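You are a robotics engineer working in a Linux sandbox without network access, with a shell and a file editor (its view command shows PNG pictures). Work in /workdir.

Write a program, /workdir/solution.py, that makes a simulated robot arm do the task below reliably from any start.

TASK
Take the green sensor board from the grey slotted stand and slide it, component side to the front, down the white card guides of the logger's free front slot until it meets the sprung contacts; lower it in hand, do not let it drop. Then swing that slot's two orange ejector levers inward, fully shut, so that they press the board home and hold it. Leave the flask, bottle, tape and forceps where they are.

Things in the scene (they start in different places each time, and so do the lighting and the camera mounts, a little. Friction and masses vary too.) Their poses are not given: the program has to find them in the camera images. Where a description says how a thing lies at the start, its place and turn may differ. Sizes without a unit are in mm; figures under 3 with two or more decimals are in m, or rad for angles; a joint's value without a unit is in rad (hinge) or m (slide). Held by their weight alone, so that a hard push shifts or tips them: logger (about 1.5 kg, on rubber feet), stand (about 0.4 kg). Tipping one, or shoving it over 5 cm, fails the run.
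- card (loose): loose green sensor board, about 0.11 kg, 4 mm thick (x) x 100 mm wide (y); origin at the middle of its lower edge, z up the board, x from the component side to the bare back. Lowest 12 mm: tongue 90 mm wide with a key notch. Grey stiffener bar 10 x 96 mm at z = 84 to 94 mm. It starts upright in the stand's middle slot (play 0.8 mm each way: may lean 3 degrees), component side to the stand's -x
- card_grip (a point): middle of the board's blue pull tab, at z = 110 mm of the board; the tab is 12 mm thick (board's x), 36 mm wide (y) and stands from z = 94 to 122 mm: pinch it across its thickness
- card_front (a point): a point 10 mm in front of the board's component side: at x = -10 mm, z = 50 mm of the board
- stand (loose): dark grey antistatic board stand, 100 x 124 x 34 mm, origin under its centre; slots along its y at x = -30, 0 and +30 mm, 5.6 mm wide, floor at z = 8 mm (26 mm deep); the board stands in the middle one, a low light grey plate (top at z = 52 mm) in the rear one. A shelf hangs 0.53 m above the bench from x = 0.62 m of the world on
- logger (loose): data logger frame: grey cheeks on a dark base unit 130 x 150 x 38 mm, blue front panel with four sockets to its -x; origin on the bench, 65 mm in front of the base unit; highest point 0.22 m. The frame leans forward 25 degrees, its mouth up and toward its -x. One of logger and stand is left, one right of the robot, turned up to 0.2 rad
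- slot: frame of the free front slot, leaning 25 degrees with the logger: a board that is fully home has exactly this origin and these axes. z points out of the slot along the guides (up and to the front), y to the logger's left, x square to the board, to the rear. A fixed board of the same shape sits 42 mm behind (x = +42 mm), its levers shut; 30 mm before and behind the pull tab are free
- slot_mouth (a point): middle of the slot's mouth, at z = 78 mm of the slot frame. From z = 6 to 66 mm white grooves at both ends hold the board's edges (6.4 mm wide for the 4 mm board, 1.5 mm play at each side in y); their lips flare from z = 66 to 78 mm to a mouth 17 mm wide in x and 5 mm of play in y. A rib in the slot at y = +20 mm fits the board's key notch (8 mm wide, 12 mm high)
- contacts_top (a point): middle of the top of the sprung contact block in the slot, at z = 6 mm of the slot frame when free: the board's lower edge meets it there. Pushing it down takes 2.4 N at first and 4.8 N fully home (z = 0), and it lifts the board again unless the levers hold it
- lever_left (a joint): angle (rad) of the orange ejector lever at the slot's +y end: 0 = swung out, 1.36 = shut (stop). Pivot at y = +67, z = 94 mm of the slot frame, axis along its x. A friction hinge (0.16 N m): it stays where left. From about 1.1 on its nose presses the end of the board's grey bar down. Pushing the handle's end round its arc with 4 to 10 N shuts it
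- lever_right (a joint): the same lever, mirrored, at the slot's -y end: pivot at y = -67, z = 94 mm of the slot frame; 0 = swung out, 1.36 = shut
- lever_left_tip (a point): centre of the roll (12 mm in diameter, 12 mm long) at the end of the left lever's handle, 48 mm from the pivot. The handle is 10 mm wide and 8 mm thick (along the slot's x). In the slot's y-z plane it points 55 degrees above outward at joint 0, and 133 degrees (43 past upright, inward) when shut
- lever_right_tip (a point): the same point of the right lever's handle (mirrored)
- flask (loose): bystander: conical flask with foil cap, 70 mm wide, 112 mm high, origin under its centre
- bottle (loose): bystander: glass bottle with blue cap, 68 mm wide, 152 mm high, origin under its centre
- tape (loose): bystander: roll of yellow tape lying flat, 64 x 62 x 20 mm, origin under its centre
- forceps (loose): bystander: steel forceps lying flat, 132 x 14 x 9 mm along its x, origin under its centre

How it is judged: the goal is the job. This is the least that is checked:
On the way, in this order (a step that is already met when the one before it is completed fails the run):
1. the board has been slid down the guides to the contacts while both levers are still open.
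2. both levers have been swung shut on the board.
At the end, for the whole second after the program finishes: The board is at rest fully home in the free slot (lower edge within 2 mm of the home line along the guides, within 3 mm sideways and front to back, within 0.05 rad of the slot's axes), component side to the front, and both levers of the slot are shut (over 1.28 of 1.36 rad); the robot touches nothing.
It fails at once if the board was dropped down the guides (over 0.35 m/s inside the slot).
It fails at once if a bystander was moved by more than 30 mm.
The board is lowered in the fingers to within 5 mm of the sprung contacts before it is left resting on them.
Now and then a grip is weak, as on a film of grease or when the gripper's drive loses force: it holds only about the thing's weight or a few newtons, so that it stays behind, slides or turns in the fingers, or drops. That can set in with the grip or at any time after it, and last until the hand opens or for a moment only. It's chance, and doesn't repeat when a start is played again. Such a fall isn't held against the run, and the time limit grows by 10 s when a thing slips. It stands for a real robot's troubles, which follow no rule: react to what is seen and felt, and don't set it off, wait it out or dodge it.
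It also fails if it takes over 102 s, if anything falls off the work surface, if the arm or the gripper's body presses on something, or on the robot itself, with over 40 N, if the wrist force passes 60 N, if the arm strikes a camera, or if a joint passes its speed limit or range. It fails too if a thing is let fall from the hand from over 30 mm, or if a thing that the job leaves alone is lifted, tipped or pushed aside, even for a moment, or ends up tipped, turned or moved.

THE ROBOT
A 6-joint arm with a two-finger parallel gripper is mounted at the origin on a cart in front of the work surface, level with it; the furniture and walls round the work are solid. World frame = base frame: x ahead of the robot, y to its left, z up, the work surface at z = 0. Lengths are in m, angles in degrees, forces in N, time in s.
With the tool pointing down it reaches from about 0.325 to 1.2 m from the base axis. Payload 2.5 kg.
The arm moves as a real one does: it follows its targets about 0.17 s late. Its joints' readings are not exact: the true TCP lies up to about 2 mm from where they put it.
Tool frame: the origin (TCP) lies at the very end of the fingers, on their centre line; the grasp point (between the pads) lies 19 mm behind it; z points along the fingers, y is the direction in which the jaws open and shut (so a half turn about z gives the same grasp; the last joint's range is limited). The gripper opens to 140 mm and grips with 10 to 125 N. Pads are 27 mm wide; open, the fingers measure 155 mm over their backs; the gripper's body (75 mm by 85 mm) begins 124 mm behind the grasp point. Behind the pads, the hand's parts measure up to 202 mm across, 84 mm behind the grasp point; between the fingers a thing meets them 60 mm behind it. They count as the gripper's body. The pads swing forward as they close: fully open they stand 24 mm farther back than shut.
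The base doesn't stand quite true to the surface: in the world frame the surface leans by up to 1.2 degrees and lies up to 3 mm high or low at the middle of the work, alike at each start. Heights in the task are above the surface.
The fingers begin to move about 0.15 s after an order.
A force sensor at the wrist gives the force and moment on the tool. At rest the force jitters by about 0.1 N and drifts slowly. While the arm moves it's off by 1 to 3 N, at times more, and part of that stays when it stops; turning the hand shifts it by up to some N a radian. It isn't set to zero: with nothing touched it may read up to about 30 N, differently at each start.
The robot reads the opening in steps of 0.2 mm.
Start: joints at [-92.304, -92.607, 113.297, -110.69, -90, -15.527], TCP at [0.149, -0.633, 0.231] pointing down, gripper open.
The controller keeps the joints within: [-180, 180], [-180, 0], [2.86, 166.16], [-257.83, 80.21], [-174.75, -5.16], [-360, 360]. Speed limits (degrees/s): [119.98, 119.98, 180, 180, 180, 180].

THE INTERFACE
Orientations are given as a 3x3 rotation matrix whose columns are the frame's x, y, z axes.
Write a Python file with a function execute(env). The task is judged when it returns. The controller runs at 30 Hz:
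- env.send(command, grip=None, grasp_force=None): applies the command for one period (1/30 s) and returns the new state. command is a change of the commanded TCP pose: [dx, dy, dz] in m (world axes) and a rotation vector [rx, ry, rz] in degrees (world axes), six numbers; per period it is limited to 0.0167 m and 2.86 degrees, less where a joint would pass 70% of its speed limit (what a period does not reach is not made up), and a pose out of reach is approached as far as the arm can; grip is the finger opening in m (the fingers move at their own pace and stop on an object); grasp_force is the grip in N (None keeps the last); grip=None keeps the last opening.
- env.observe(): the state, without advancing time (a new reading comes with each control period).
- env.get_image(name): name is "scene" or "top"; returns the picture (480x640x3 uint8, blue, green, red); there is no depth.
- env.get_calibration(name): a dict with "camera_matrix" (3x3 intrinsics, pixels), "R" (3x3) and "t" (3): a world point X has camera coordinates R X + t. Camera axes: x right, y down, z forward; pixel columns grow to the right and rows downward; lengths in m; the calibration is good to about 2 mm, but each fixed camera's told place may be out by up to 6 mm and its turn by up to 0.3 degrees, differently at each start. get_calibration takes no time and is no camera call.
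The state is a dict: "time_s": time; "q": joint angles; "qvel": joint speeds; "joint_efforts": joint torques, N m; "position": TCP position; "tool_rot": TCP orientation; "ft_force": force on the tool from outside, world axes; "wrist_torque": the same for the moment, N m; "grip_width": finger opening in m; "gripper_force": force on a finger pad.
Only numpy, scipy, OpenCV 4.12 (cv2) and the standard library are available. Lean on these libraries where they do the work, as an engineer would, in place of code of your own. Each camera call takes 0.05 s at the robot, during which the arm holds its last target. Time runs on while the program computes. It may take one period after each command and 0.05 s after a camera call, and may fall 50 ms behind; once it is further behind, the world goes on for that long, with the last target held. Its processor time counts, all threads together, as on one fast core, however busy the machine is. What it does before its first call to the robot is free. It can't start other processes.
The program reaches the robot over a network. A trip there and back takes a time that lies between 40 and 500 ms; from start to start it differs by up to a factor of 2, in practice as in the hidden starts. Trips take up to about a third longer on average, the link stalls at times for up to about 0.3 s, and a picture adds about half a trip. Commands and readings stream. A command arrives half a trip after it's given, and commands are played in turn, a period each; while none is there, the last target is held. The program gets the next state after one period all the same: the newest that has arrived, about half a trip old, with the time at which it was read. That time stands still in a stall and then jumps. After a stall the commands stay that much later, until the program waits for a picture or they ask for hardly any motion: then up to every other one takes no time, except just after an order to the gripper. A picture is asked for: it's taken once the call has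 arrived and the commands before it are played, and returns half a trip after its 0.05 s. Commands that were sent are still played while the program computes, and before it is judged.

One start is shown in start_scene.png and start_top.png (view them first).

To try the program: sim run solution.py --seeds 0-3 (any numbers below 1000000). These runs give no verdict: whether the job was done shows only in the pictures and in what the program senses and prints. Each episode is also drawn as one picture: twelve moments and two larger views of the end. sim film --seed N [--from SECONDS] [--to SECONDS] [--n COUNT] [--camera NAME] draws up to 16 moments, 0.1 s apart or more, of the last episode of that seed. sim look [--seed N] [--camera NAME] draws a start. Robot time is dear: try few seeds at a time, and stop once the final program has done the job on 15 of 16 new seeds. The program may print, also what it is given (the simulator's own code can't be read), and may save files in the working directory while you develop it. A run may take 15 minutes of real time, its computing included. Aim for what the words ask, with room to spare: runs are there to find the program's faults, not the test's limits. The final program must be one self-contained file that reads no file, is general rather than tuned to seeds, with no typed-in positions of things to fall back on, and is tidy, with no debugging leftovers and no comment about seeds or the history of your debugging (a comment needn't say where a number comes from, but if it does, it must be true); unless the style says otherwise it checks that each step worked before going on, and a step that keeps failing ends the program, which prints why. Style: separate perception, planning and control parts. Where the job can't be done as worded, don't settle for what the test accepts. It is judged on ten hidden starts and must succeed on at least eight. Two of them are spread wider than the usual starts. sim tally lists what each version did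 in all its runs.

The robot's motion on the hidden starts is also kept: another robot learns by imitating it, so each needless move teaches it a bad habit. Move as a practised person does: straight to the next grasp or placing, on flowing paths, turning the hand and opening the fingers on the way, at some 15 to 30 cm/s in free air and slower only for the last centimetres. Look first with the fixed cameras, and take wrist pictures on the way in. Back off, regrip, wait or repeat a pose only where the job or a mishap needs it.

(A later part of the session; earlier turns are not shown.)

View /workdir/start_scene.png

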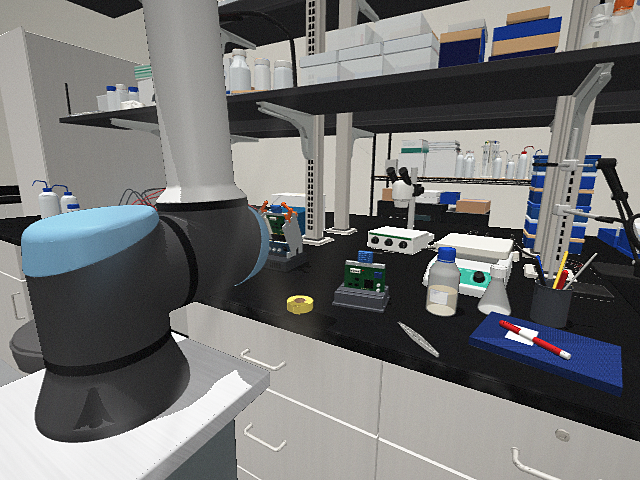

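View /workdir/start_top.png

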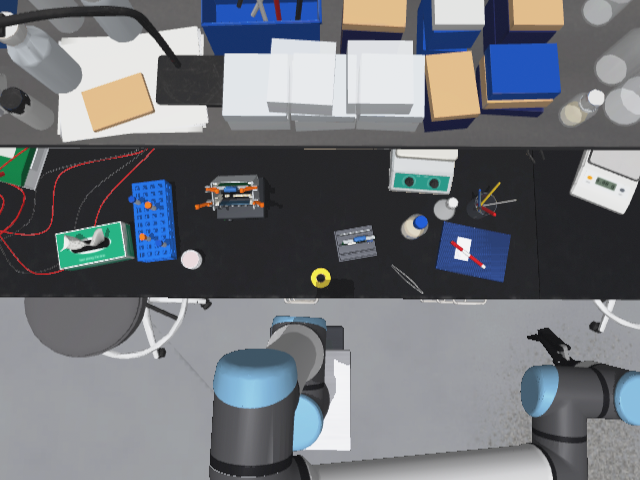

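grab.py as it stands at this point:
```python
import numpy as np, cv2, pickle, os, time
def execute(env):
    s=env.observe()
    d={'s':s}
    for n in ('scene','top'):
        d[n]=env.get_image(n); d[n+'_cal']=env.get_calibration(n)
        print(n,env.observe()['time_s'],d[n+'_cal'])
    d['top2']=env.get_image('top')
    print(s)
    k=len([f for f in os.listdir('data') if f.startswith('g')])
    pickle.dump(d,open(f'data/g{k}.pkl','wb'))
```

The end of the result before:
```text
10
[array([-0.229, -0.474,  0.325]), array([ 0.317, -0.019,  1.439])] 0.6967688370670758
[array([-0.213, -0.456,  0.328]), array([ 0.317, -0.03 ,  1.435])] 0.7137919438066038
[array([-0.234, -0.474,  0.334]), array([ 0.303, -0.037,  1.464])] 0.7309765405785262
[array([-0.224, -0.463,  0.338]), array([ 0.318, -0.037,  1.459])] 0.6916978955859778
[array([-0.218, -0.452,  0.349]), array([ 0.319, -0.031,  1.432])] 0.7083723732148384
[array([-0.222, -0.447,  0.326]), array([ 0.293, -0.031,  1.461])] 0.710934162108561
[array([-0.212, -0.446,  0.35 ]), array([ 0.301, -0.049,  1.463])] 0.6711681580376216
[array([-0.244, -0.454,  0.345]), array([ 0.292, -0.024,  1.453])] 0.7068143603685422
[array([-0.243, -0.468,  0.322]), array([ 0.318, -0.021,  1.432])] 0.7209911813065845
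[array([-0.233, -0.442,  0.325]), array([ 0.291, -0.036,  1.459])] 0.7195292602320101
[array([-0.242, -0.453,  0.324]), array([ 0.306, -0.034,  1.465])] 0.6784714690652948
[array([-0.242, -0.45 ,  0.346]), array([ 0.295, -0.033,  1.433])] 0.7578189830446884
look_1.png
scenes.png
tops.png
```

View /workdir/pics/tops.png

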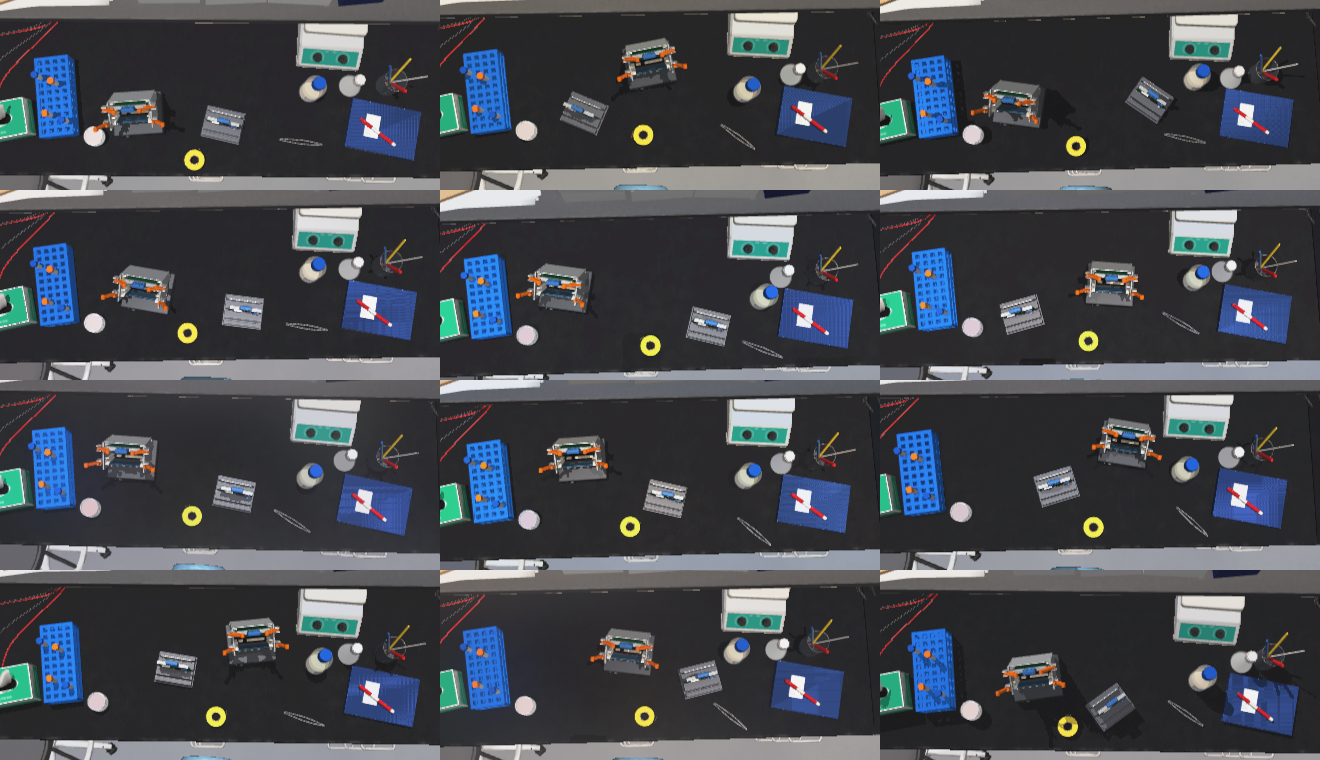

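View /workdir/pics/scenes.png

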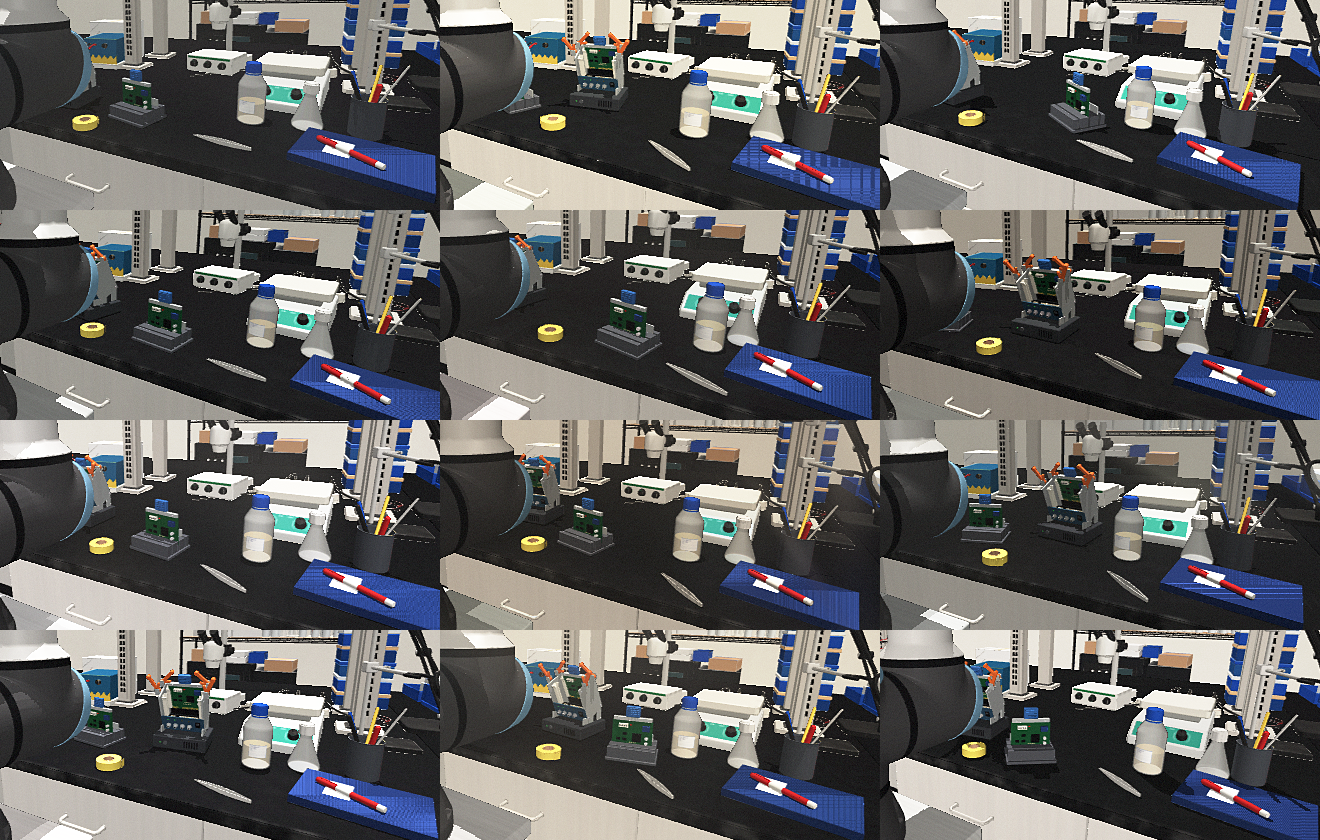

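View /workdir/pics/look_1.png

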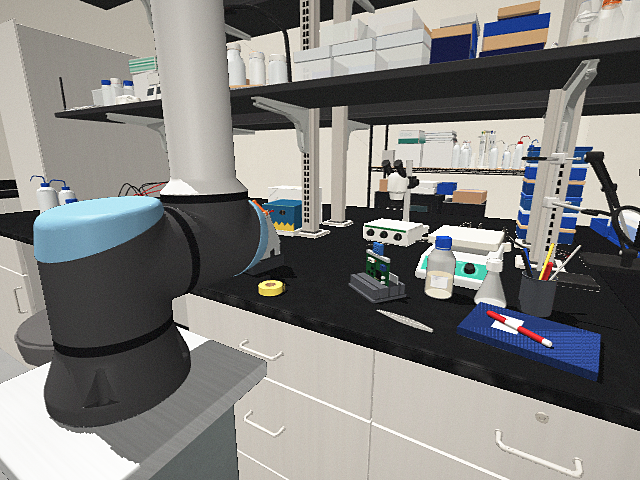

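```bash
cd /workdir; cat > view2.py <<'E'
import pickle,cv2,numpy as np
D=[pickle.load(open(f'data/g{k}.pkl','rb')) for k in range(12)]
def crop(im,c,r=45,s=7): return cv2.resize(im[c[1]-r:c[1]+r,c[0]-r:c[0]+r],None,fx=s,fy=s,interpolation=cv2.INTER_CUBIC)
a=np.hstack([crop(D[5]['top'],(332,224)),crop(D[5]['top'],(242,254)),crop(D[4]['top'],(218,228))])
b=np.hstack([crop(D[5]['scene'],(343,257)),crop(D[4]['scene'],(368,282)),crop(D[9]['scene'],(363,247))])
cv2.imwrite('pics/z.png',np.vstack([a,b]))
E
python3 view2.py
```

View /workdir/pics/z.png

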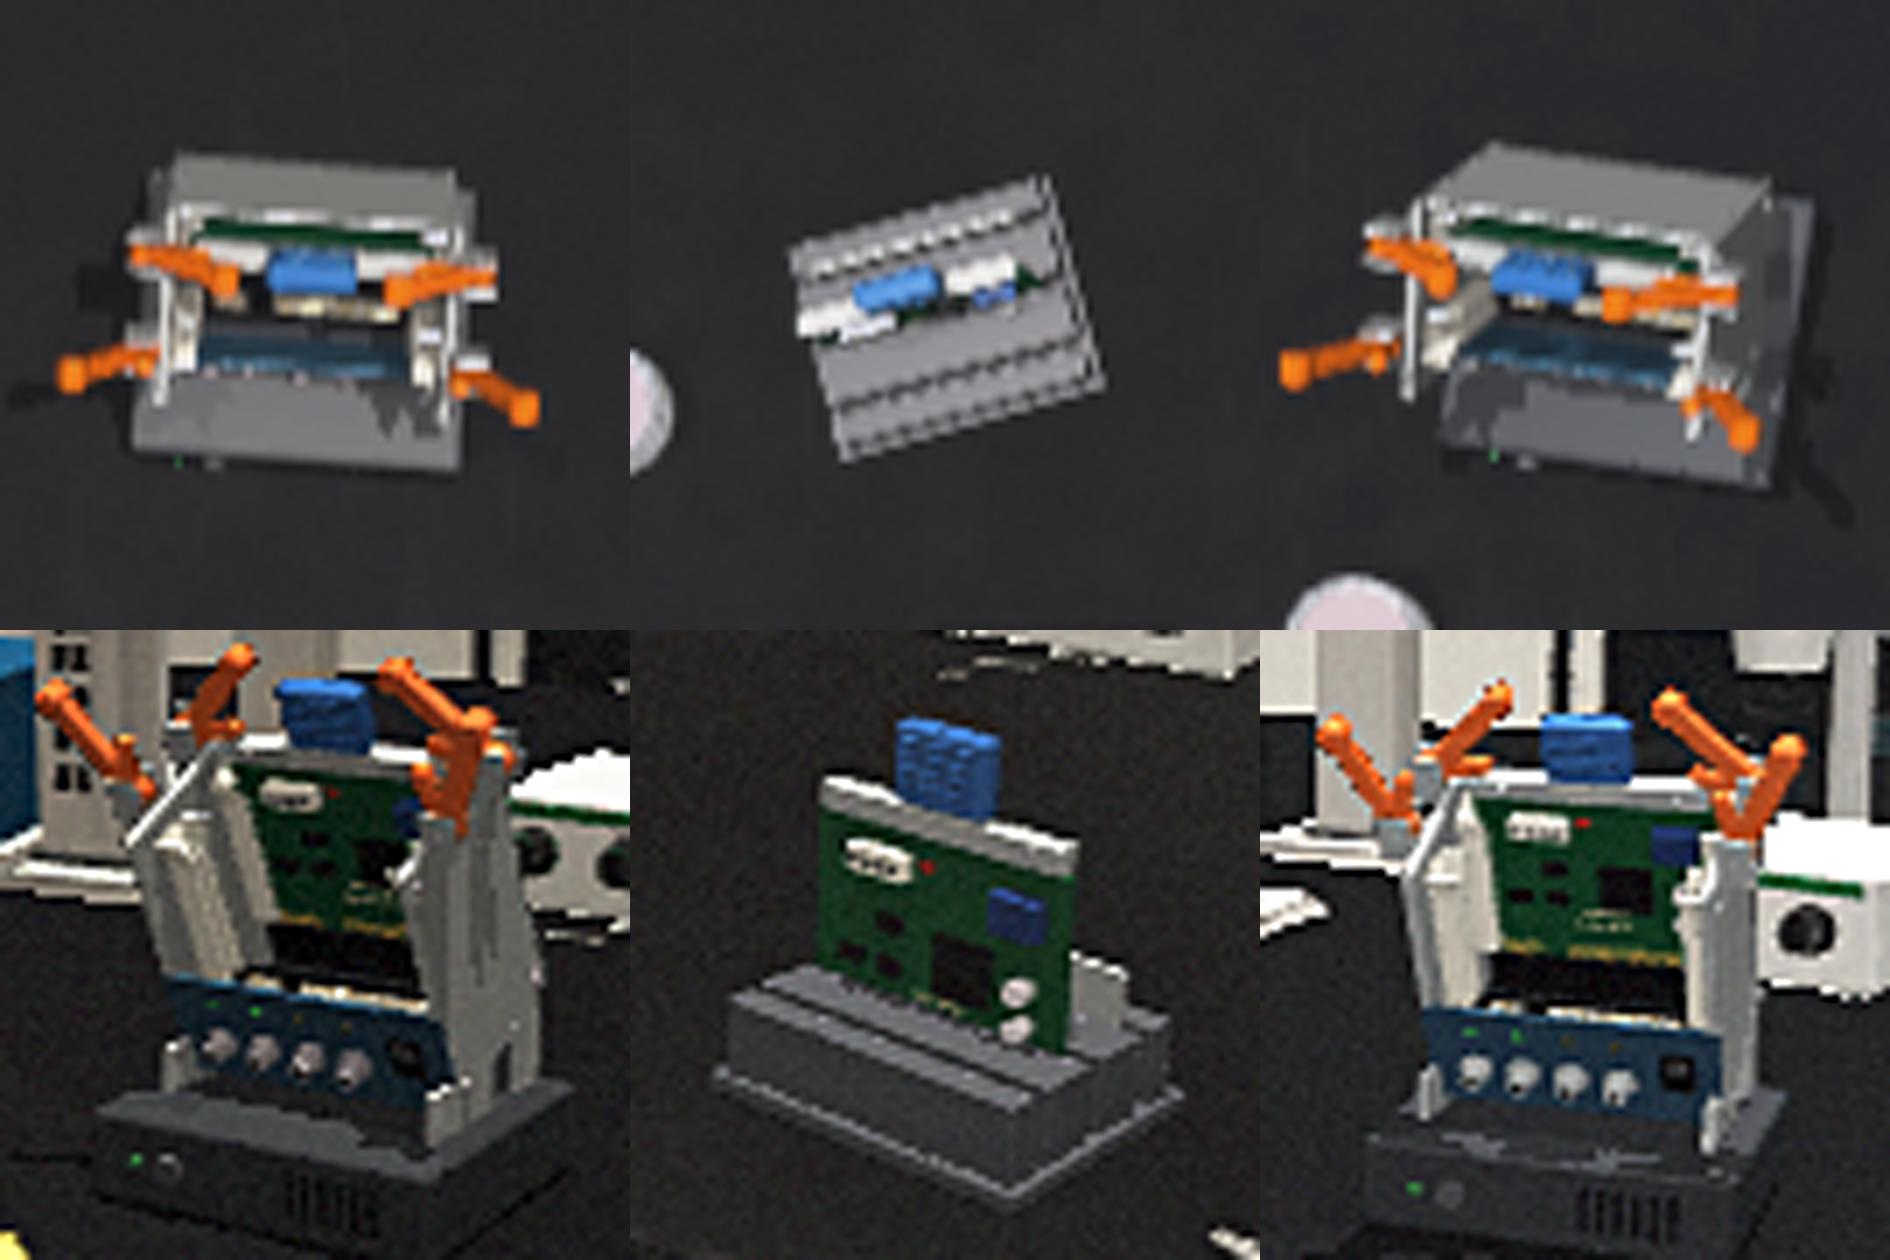

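```bash
cd /workdir; cat > k.py <<'E'
import pickle,cv2,numpy as np
np.set_printoptions(precision=4,suppress=True,linewidth=160)
D=[pickle.load(open(f'data/g{k}.pkl','rb')) for k in range(12)]
def fk(q,d,a):
    al=[np.pi/2,0,0,np.pi/2,-np.pi/2,0];T=np.diag([-1.,-1,1,1]);o=[]
    for i in range(6):
        c,s,ca,sa=np.cos(q[i]),np.sin(q[i]),np.cos(al[i]),np.sin(al[i])
        T=T@np.array([[c,-s*ca,s*sa,a[i]*c],[s,c*ca,-c*sa,a[i]*s],[0,sa,ca,d[i]],[0,0,0,1]]);o.append(T)
    return o
q=np.radians(D[0]['s']['q'])
for d,a in (([.1807,0,0,.17415,.11985,.11655],[0,-.6127,-.57155,0,0,0]),([.181,0,0,.174,.12,.1],[0,-.613,-.571,0,0,0])):
    o=fk(q,d,a);print(o[-1]);print([T[:3,3] for T in o])
for d in D:
    im=d['top'];h=cv2.cvtColor(im,cv2.COLOR_BGR2HSV);m=cv2.inRange(h,(95,60,60),(108,170,255));m[:310]=0
    n,l,st,c=cv2.connectedComponentsWithStats(m);C=d['top_cal'];o=-C['R'].T@C['t'];r=[]
    for i in np.argsort(c[:,0]):
        if i and st[i,4]>300:
            v=C['R'].T@np.linalg.solve(C['camera_matrix'],[*c[i],1]);z=.85 if st[i,4]>2000 else .62 if c[i,0]>450 else .25
            r.append((st[i,4].item(),((o+v*(z-o[2])/v[2])[:2]*1000).round(1)))
    print(r)
cv2.imwrite('pics/z.png',np.vstack([np.hstack([cv2.resize(d['top'][290:,190:],None,fx=2,fy=2,interpolation=cv2.INTER_CUBIC) for d in D[i:i+2]]) for i in (0,6,10)]))
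E
python3 k.py
```

View /workdir/pics/z.png

```text
[[-0.9735 -0.2288 -0.      0.1488]
 [-0.2288  0.9735  0.     -0.6331]
 [-0.      0.     -1.      0.4743]
 [ 0.      0.      0.      1.    ]]
[array([0.    , 0.    , 0.1807]), array([0.0011, 0.0279, 0.7928]), array([-0.0204, -0.5064,  0.5908]), array([ 0.1536, -0.5134,  0.5908]), array([ 0.1488, -0.6332,  0.5908]), array([ 0.1488, -0.6331,  0.4743])]
[[-0.9735 -0.2288 -0.      0.1487]
 [-0.2288  0.9735  0.     -0.6328]
 [-0.      0.     -1.      0.4916]
 [ 0.      0.      0.      1.    ]]
[array([0.   , 0.   , 0.181]), array([0.0011, 0.0279, 0.7934]), array([-0.0204, -0.5059,  0.5916]), array([ 0.1535, -0.5129,  0.5916]), array([ 0.1487, -0.6328,  0.5916]), array([ 0.1487, -0.6328,  0.4916])]
[(4576, array([226.4,  19.1])), (373, array([261.4, -10.2])), (375, array([  4.1, -56.3])), (1849, array([ 165.2, -461.9]))]
[(4560, array([220.4,  21.5])), (355, array([254.8,  -4.5])), (556, array([ -2.3, -46. ])), (1762, array([ 160.9, -455.2]))]
[(4064, array([224.5,  17.4])), (349, array([262., -11.])), (641, array([  5.9, -48.7])), (1656, array([ 166. , -463.1]))]
[(4260, array([223.3,  14.5])), (361, array([257.6, -17.1])), (655, array([ -0.5, -55. ])), (1703, array([ 163.8, -468.5]))]
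[(4731, array([221.,  19.])), (373, array([253.5,  -9.7])), (623, array([ -3.6, -47.9])), (1823, array([ 158.6, -457. ]))]
[(3887, array([222.1,  17.6])), (340, array([257.4, -11.1])), (557, array([  3.1, -51. ])), (1600, array([ 162. , -459.5])), (350, array([ 152. , -605.7]))]
[(4107, array([220.4,  15.1])), (355, array([257.6, -15.1])), (882, array([  1.9, -47.1])), (1646, array([ 163.3, -466.4])), (799, array([ 151.5, -620.9]))]
[(3901, array([221.9,  15.9])), (343, array([257.1, -12.5])), (419, array([ -0.5, -58.4])), (1661, array([ 161.7, -464.8]))]
[(4741, array([221.5,  16.9])), (376, array([259.1, -11.3])), (352, array([  2.9, -60.2])), (1777, array([ 164.5, -462.5]))]
[(3981, array([227. ,  19.8])), (345, array([264.4,  -8.9])), (658, array([ 12.8, -46.2])), (1691, array([ 168.2, -459.8]))]
[(4053, array([222.5,  16.7])), (328, array([258.2, -10.2])), (541, array([  0.6, -50.1])), (1597, array([ 163.7, -460.6])), (844, array([ 152.4, -615.9]))]
[(4547, array([216.1,  16.2])), (373, array([250.2, -13.3])), (647, array([ -6.6, -53.1])), (1861, array([ 157.2, -463.4]))]
```

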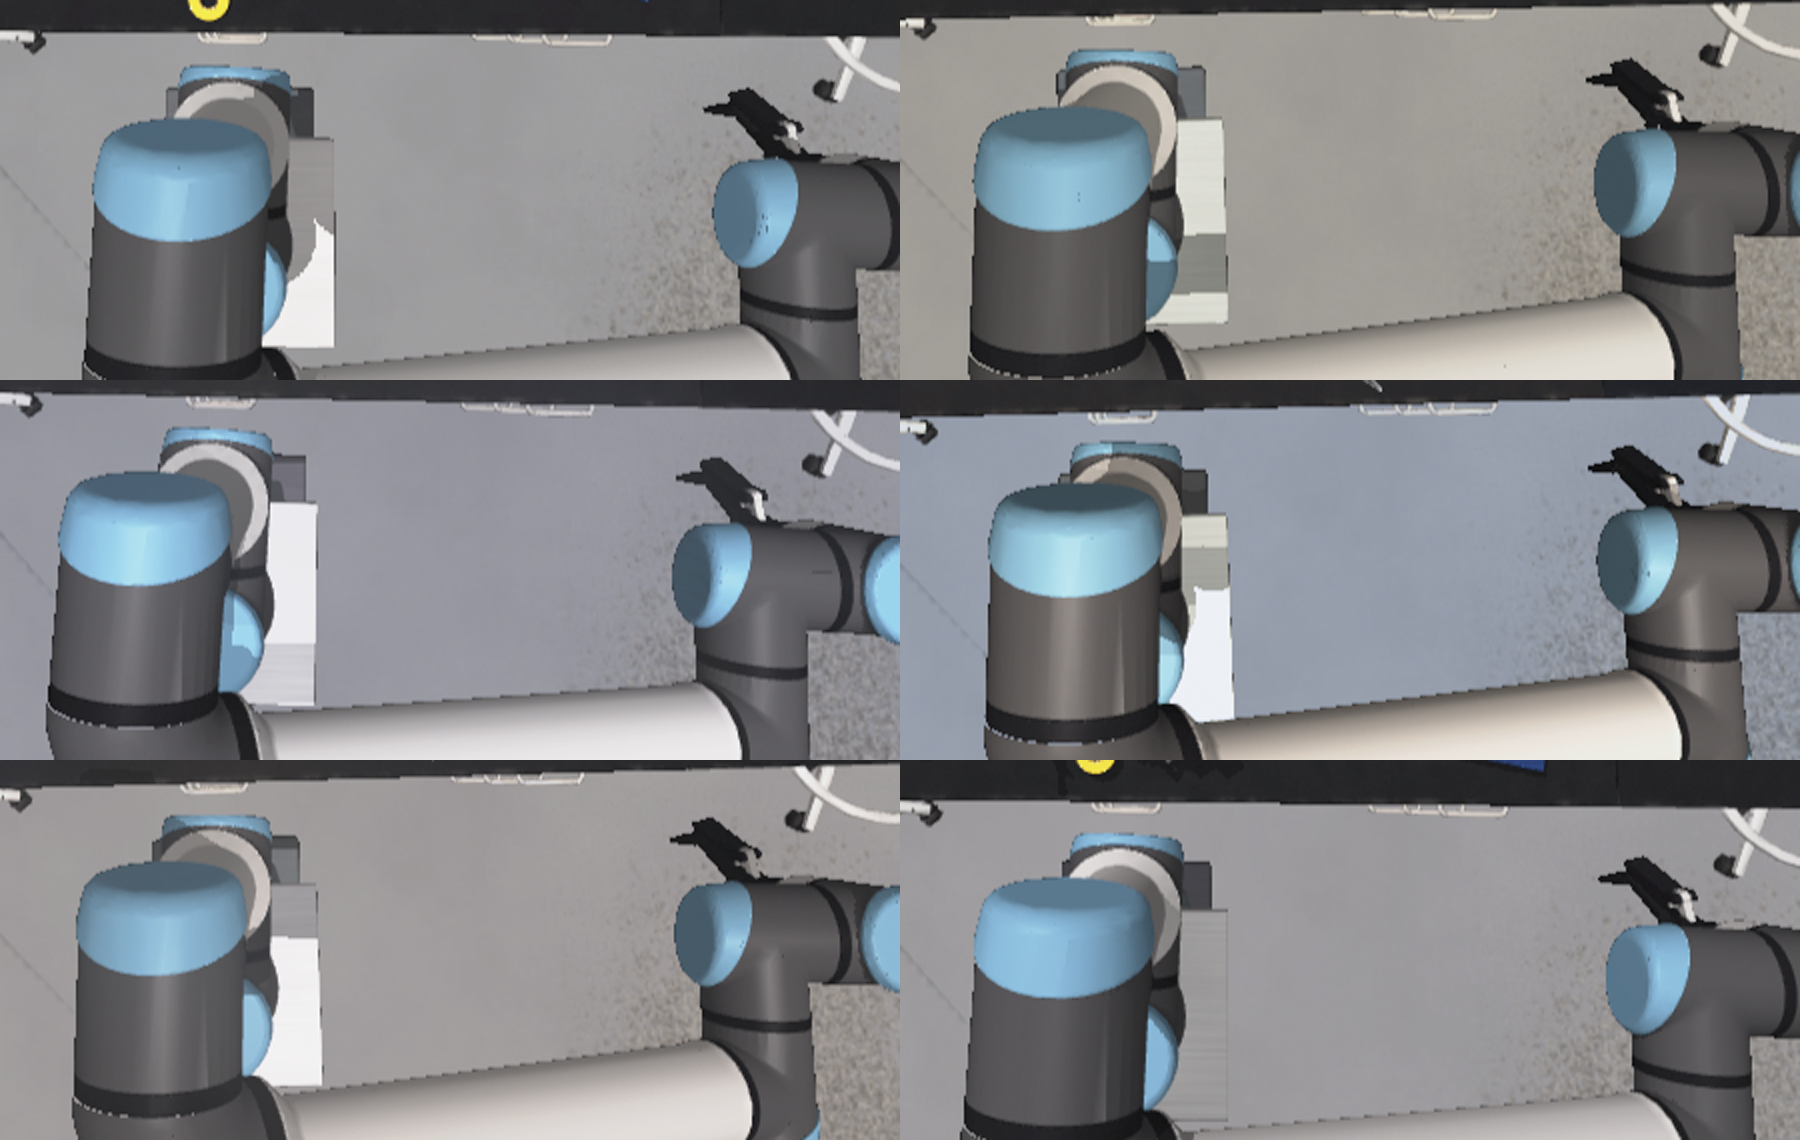

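```bash
cd /workdir; sim run grab.py --seeds 12-27 | grep -c ran; sim run grab.py --seeds 28-43 | grep -c ran;  cat > caps.py <<'E'
import pickle,cv2,numpy as np,glob
np.set_printoptions(precision=4,suppress=True,linewidth=160)
N=len(glob.glob('data/g*.pkl'))
D=[pickle.load(open(f'data/g{k}.pkl','rb')) for k in range(N)]
def ramp(x,a,b): return np.clip((x-a)/(b-a),0,1)
def masks(im):
    b,g,r=cv2.split(im.astype(np.float32))
    cap=ramp((g-r)/(g+r+10),.07,.12)*ramp((b-r)/(b+r+10),.05,.1)*ramp((b-g)/(b+g+10),.2,.15)*ramp(g,30,45)*ramp((g-r)/(g+r+10),.36,.28)
    orange=ramp(r-np.maximum(g,b),15,55)*ramp((r-g)/(r+g+10),.12,.2)*ramp(g-b,4,16)
    blue=ramp(b-r,25,65)*ramp((b-g)/(b+g+10),.06,.12)
    green=ramp(g-np.maximum(r,b),4,16)
    return cap,orange,blue,green
def vis(im):
    c,o,b,g=masks(im)
    return np.clip(c[...,None]*[255,255,255]+o[...,None]*[0,128,255]+b[...,None]*[255,0,0]+g[...,None]*[0,255,0]+im*.15,0,255).astype(np.uint8)
if __name__=='__main__':
  cv2.imwrite('pics/z.png',np.vstack([np.hstack([vis(D[k][n])[a:b] for k in ks]) for ks in ((0,1,7),(6,10,11)) for n,a,b in (('top',140,480),('scene',170,340))]))
E
python3 caps.py
```

View /workdir/pics/z.png

```text
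16
16
```

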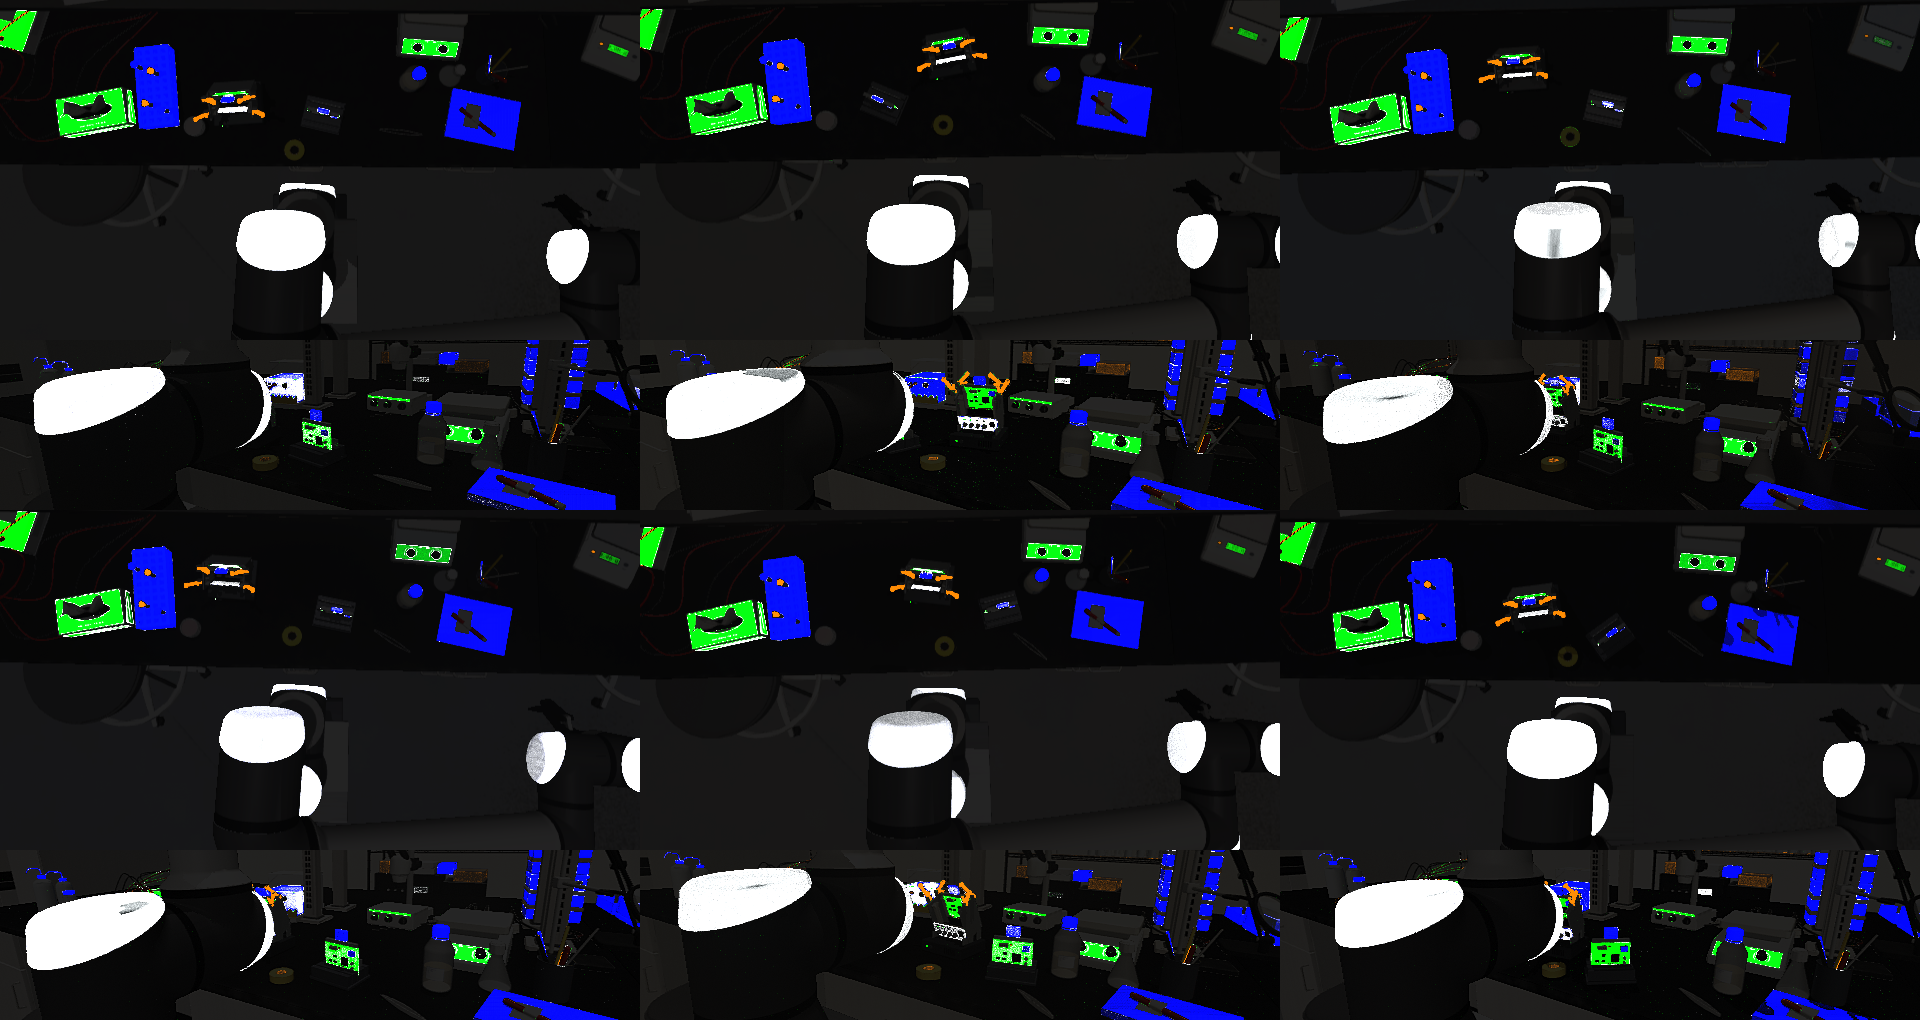

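```bash
cd /workdir; cat > p1.py <<'E'
"""Move the sensor board from its stand into the logger's free slot and shut both levers.

Parts: geometry (sizes of robot and things), perception (pictures -> poses),
planning (poses -> tool paths), control (streams paths, watches forces) and the job itself.
Poses are 4x4 matrices; lengths are in m and angles in rad.
"""
from collections import deque
from itertools import product

import cv2
import numpy as np
from scipy.interpolate import BSpline
from scipy.ndimage import gaussian_filter1d, map_coordinates
from scipy.optimize import least_squares
from scipy.spatial.transform import Rotation, Slerp

cv2.setNumThreads(1)


class JobError(Exception):
    """A step cannot be completed; the message says why."""


# ======================================================================== geometry

MM = 1e-3


def mm(*values):
    return np.array(values, float) * MM


def pose(position=(0, 0, 0), rotvec=(0, 0, 0)):
    T = np.eye(4)
    T[:3, :3] = cv2.Rodrigues(np.array(rotvec, float))[0]
    T[:3, 3] = position
    return T


def apply(T, points):
    return np.asarray(points) @ T[:3, :3].T + T[:3, 3]


def box(xs, ys, zs):
    """Corners of a box from its ranges in mm."""
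    return np.array(list(product(xs, ys, zs)), float) * MM


LEAN = np.radians(25)
SLOT_HEIGHT = 77 * MM            # slot origin above the bench
REAR_SLOT = 42 * MM
STAND_FLOOR = 8 * MM
LEVER_OPEN, LEVER_SHUT = np.radians(55), np.radians(133)   # handle direction above outward
LEVER_LENGTH, ROLL_RADIUS = 48 * MM, 6 * MM
TAB = box((-6, 6), (-18, 18), (94, 122))
BAR = box((-5, 5), (-48, 48), (84, 94))
PLATE = box((-2, 2), (-50, 50), (12, 84))
STAND = np.vstack([box((-50, 50), (-62, 62), (0, 3)), box((-46, 46), (-58, 58), (3, 34))])


def lever_point(side, angle, along, across=0.0, x=0.0):
    """Slot-frame point of the lever on `side` (+1 left, -1 right); `across` is toward its outer face."""
    c, s = np.cos(angle), np.sin(angle)
    return np.array([x, side * (67 * MM + along * c + across * s), 94 * MM + along * s - across * c])


def lever_solids(side, angle, x=0.0):
    """Handle and roll of a lever as convex point sets."""
    handle = [lever_point(side, angle, a, b, x + d) for a, b, d in box((0, 48), (-5, 5), (-4, 4))]
    roll = [lever_point(side, angle, LEVER_LENGTH + ROLL_RADIUS * np.cos(t), ROLL_RADIUS * np.sin(t), x + d)
            for t in np.arange(12) * np.pi / 6 for d in mm(-6, 6)]
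    return [np.array(handle), np.array(roll)]


def link_frames(q_degrees):
    """Denavit-Hartenberg frames of the arm's links."""
    table = ((0.181, 0, 90), (0, -0.613, 0), (0, -0.571, 0), (0.174, 0, 90), (0.120, 0, -90), (0.100, 0, 0))
    frames = [pose(rotvec=(0, 0, np.pi))]
    for q, (d, a, twist) in zip(np.radians(q_degrees), table):
        frames.append(frames[-1] @ pose((0, 0, d), (0, 0, q)) @ pose((a, 0, 0), (np.radians(twist), 0, 0)))
    return frames[1:]


def tool_pose(state):
    T = pose(state["position"])
    T[:3, :3] = state["tool_rot"]
    return T


# ====================================================================== perception

def ramp(x, zero, one):
    return np.clip((x - zero) / (one - zero), 0, 1)


COLOURS = {
    "cap": lambda b, g, r: (ramp((g - r) / (g + r + 10), 0.06, 0.11) * ramp((b - r) / (b + r + 10), 0.05, 0.10)
                            * ramp((b - g) / (b + g + 10), 0.20, 0.15) * ramp(g, 30, 45)),
    "orange": lambda b, g, r: (ramp(r - np.maximum(g, b), 15, 70) * ramp((r - g) / (r + g + 10), 0.12, 0.20)
                               * ramp(g - b, 4, 16)),
    "blue": lambda b, g, r: ramp(b - r, 20, 70) * ramp((b - g) / (b + g + 10), 0.06, 0.12),
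    "green": lambda b, g, r: ramp(g - np.maximum(r, b), 4, 16),
    "light": lambda b, g, r: np.minimum(np.minimum(b, g), r) / 255,
}


class Picture:
    """A white-balanced camera picture that gives soft colour masks."""

    def __init__(self, camera, image):
        self.camera = camera
        sample = image[::6, ::6].reshape(-1, 3).astype(np.float32)
        grey = sample[(sample.min(1) > 60) & (sample.max(1) < 245) & (np.ptp(sample, axis=1) < 0.3 * sample.max(1))]
        gains = np.median(grey.mean(1, keepdims=True) / grey, axis=0)
        self.channels = [c * gain for c, gain in zip(cv2.split(image), gains)]
        self.masks = {}

    def mask(self, colour):
        if colour not in self.masks:
            self.masks[colour] = COLOURS[colour](*self.channels)
        return self.masks[colour]

    def sample(self, colour, pixels):
        return map_coordinates(self.mask(colour), [pixels[..., 1], pixels[..., 0]], order=1)

    def blobs(self, colour, least, most):
        """Centres and areas of the patches of a colour whose area is within bounds."""
        _, _, stats, centres = cv2.connectedComponentsWithStats((self.mask(colour) > 0.5).astype(np.uint8))
        areas = stats[:, cv2.CC_STAT_AREA]
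        keep = (areas >= least) & (areas <= most)
        return centres[keep], areas[keep]
E
cat > caps.py <<'E'
import pickle,glob
from p1 import *
np.set_printoptions(precision=2,suppress=True,linewidth=160)
N=len(glob.glob('data/g*.pkl'))
D=[pickle.load(open(f'data/g{k}.pkl','rb')) for k in range(N)]
def proj(C,X):
    p=C['camera_matrix']@(C['R']@X+C['t']);return p[:2]/p[2]
F=link_frames(D[0]['s']['q'])
R=[]
for cam,X0,A,link in (('top',[.257,-.011,.24],400,0),('top',[.222,.017,.83],4500,1),('top',[.163,-.461,.62],1800,3),('scene',[-.02,-.02,.26],6000,0)):
    U=[];AA=[]
    for d in D:
        c,a=Picture(cam,d[cam]).blobs('cap',A*.6,A*1.5);u=proj(d[cam+'_cal'],X0)
        i=np.argmin(np.linalg.norm(c-u,axis=1));U.append(c[i]);AA.append(a[i])
    f=lambda X:np.r_[np.concatenate([proj(d[cam+'_cal'],X)-u for d,u in zip(D,U)])/2,(X-X0)/.01]
    s=least_squares(f,X0);r=s.fun[:-3].reshape(-1,2)*2;R.append(r)
    print(cam,s.x*1000,link,apply(np.linalg.inv(F[link]),s.x)*1000,min(AA),max(AA),r.std(0),abs(r).max(0))
R=np.hstack(R[:3]);print(np.linalg.svd(R)[1]/np.sqrt(N))
E
python3 caps.py
```

```text
top [256.8  -10.67 238.53] 0 [ -0.34  57.53 257.02] 285 374 [1.51 1.37] [3.58 2.92]
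top [217.7   19.84 825.  ] 1 [-31.64  -0.75 216.72] 3460 4729 [2.17 2.39] [6.07 5.88]
top [ 162.36 -463.36  618.01] 3 [-26.4    6.86 -49.82] 1159 1860 [2.48 1.77] [6.18 3.62]
scene [-16.84  -4.72 242.75] 0 [ -5.39  61.75 -16.63] 5103 7469 [2.65 2.14] [6.82 5.45]
[3.63 2.83 1.28 0.74 0.55 0.38]
```

```bash
cd /workdir; cat >> caps.py <<'E'
ims=[]
for d in D:
    p=Picture('top',d['top']);m=p.mask('cap');r=[]
    for X in ([.2177,.0198,.825],[.163,-.461,.62]):
        u=proj(d['top_cal'],np.array(X)).astype(int);w=55 if X[1]>0 else 28
        r.append(np.pad(m,50)[u[1]-15:u[1]+90,u[0]+50-w:u[0]+50+w])
    p=Picture('scene',d['scene']);u=proj(d['scene_cal'],np.array([-.017,-.005,.243])).astype(int)
    r.append(np.pad(p.mask('cap'),50)[u[1]:u[1]+105,u[0]+50-75:u[0]+50+85])
    ims.append(np.hstack(r))
cv2.imwrite('pics/z.png',255*np.vstack([np.hstack(ims[i:i+4]) for i in range(0,44,4)]))
cv2.imwrite('pics/tops.png',np.vstack([np.hstack([d['top'][130:320,100:540] for d in D[i:i+4]]) for i in range(12,44,4)]))
E
python3 caps.py >/dev/null
```

View /workdir/pics/z.png

View /workdir/pics/tops.png

```text
[ WARN:0@2.524] global loadsave.cpp:1063 imwrite_ Unsupported depth image for selected encoder is fallbacked to CV_8U.
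```

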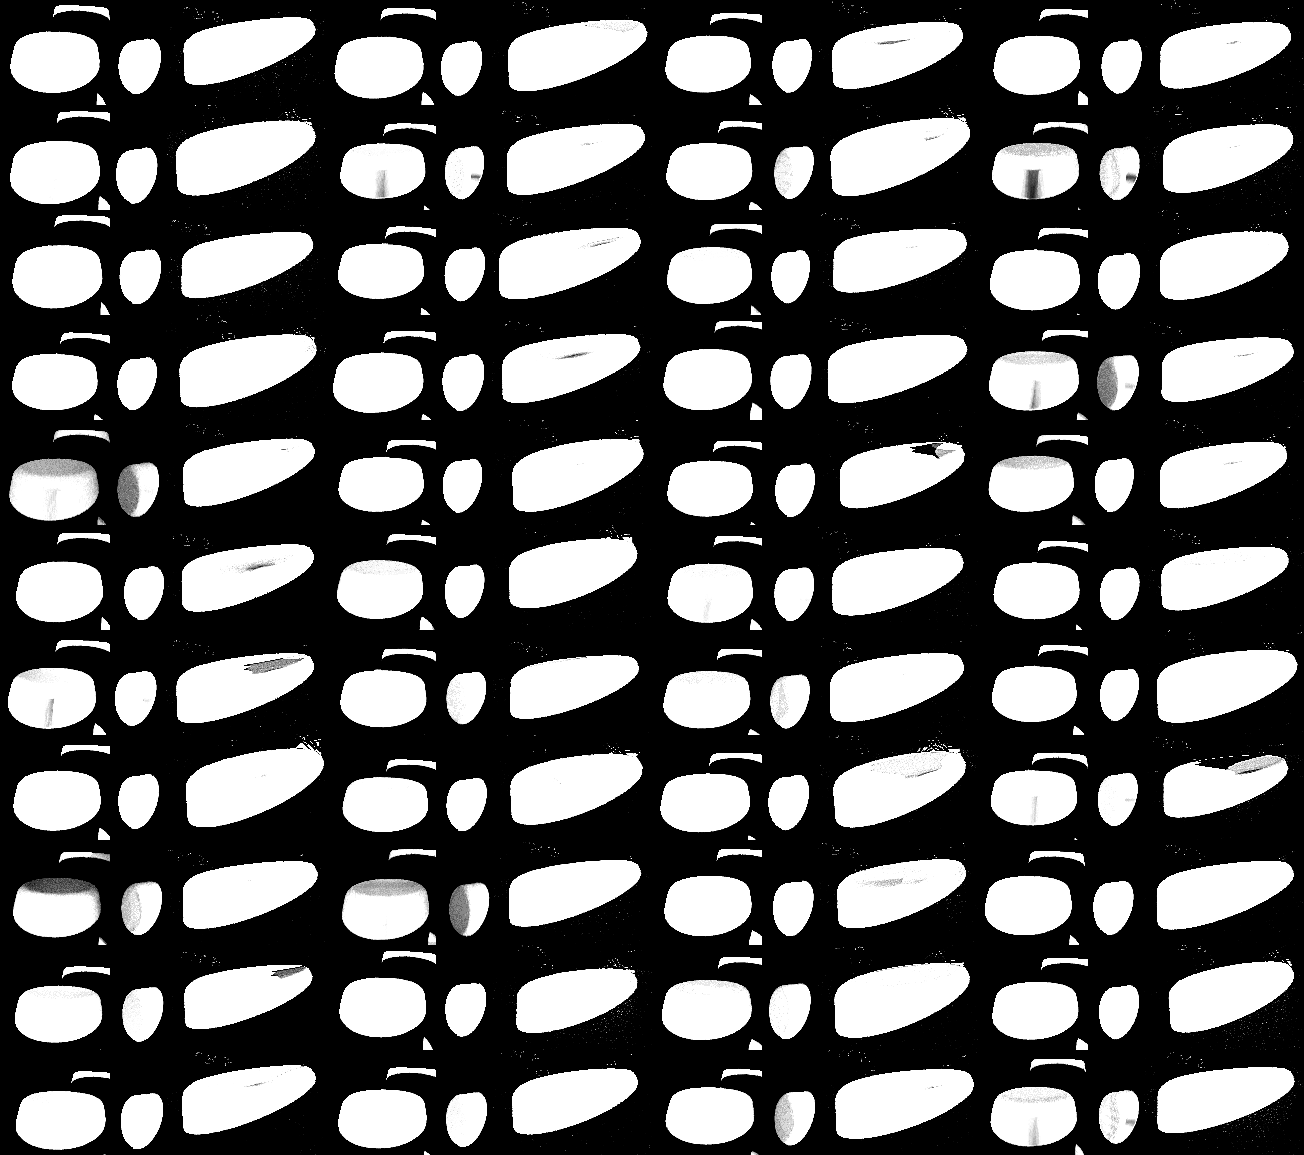

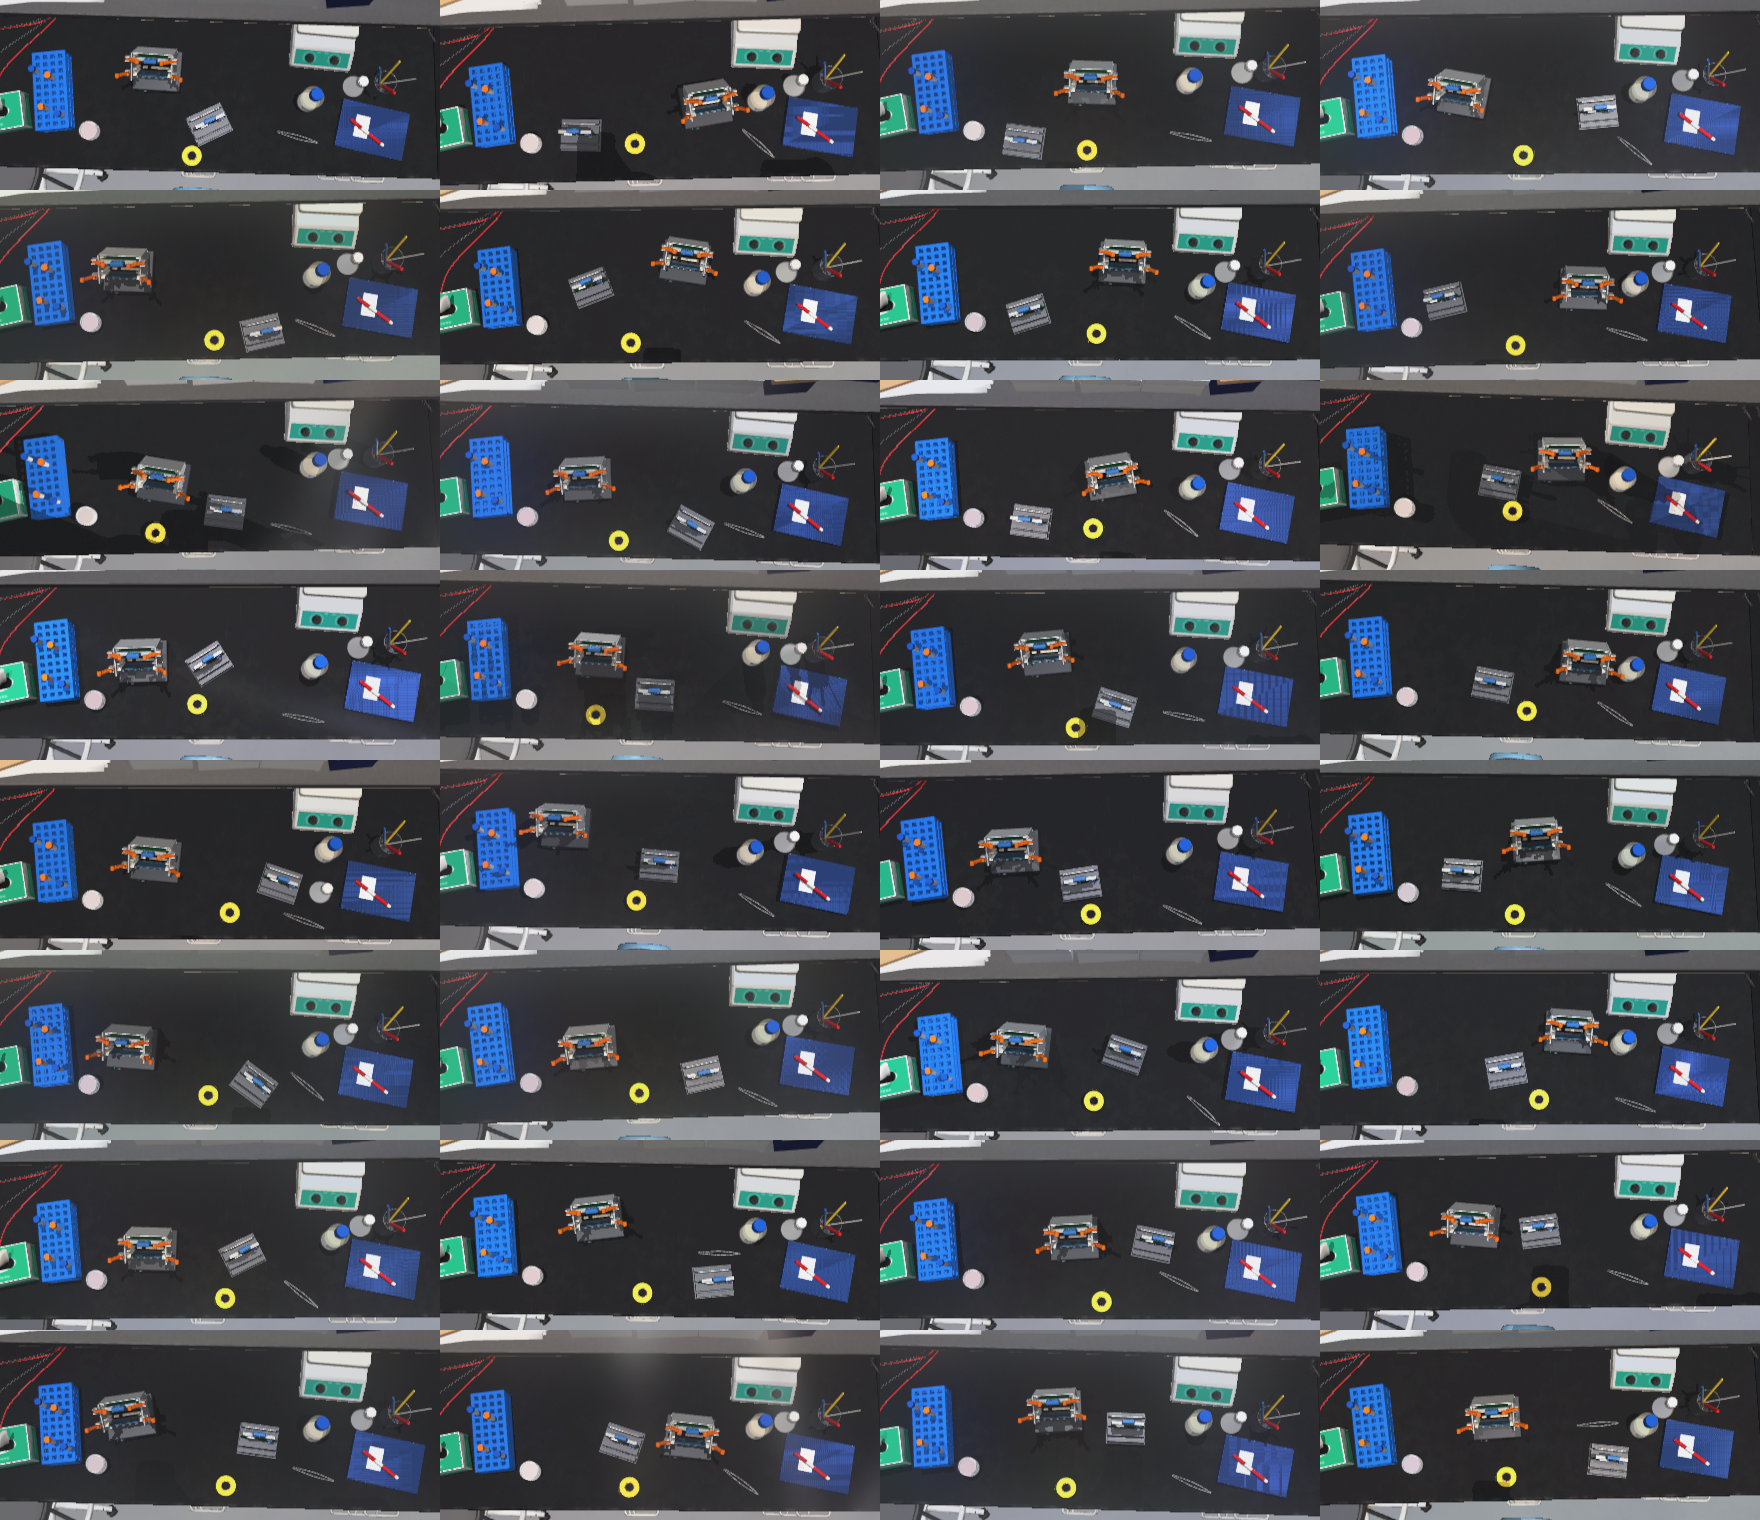

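```bash
cd /workdir; python3 - <<'E'
s=open('p1.py').read()
a=s.index('    "cap"');b=s.index('    "orange"')
s=s[:a]+'''    "cap": lambda b, g, r: (ramp((b + g - 2 * r) / (b + g + 2 * r + 20), 0.06, 0.12)
                            * ramp(np.abs(b - g) / (b + g + 10), 0.24, 0.18) * ramp(g, 30, 45)),
'''+s[b:]
a=s.index('        _, _, stats')
s=s[:a]+'''        solid = cv2.medianBlur((self.mask(colour) > 0.5).astype(np.uint8), 3)
        outlines = cv2.findContours(solid, cv2.RETR_EXTERNAL, cv2.CHAIN_APPROX_SIMPLE)[0]
        moments = [cv2.moments(cv2.convexHull(outline)) for outline in outlines]
        return [np.array([m["m10"], m["m01"]]) / m["m00"] for m in moments if least <= m["m00"] <= most]
'''
s=s.replace('Centres and areas of the patches of a colour whose area is within bounds.','Centres of the patches of a colour whose convex area is within bounds.')
open('p1.py','w').write(s)
s=open('caps.py').read()
s=s.replace("c,a=Picture(cam,d[cam]).blobs('cap',A*.6,A*1.5)","c=np.array(Picture(cam,d[cam]).blobs('cap',A*.7,A*1.4));a=c[:,0]")
open('caps.py','w').write(s)
E
python3 caps.py
```

```text
Traceback (most recent call last):
  File "/workdir/caps.py", line 13, in <module>
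    c=np.array(Picture(cam,d[cam]).blobs('cap',A*.7,A*1.4));a=c[:,0];u=proj(d[cam+'_cal'],X0)
                                                              ~^^^^^
IndexError: too many indices for array: array is 1-dimensional, but 2 were indexed
```

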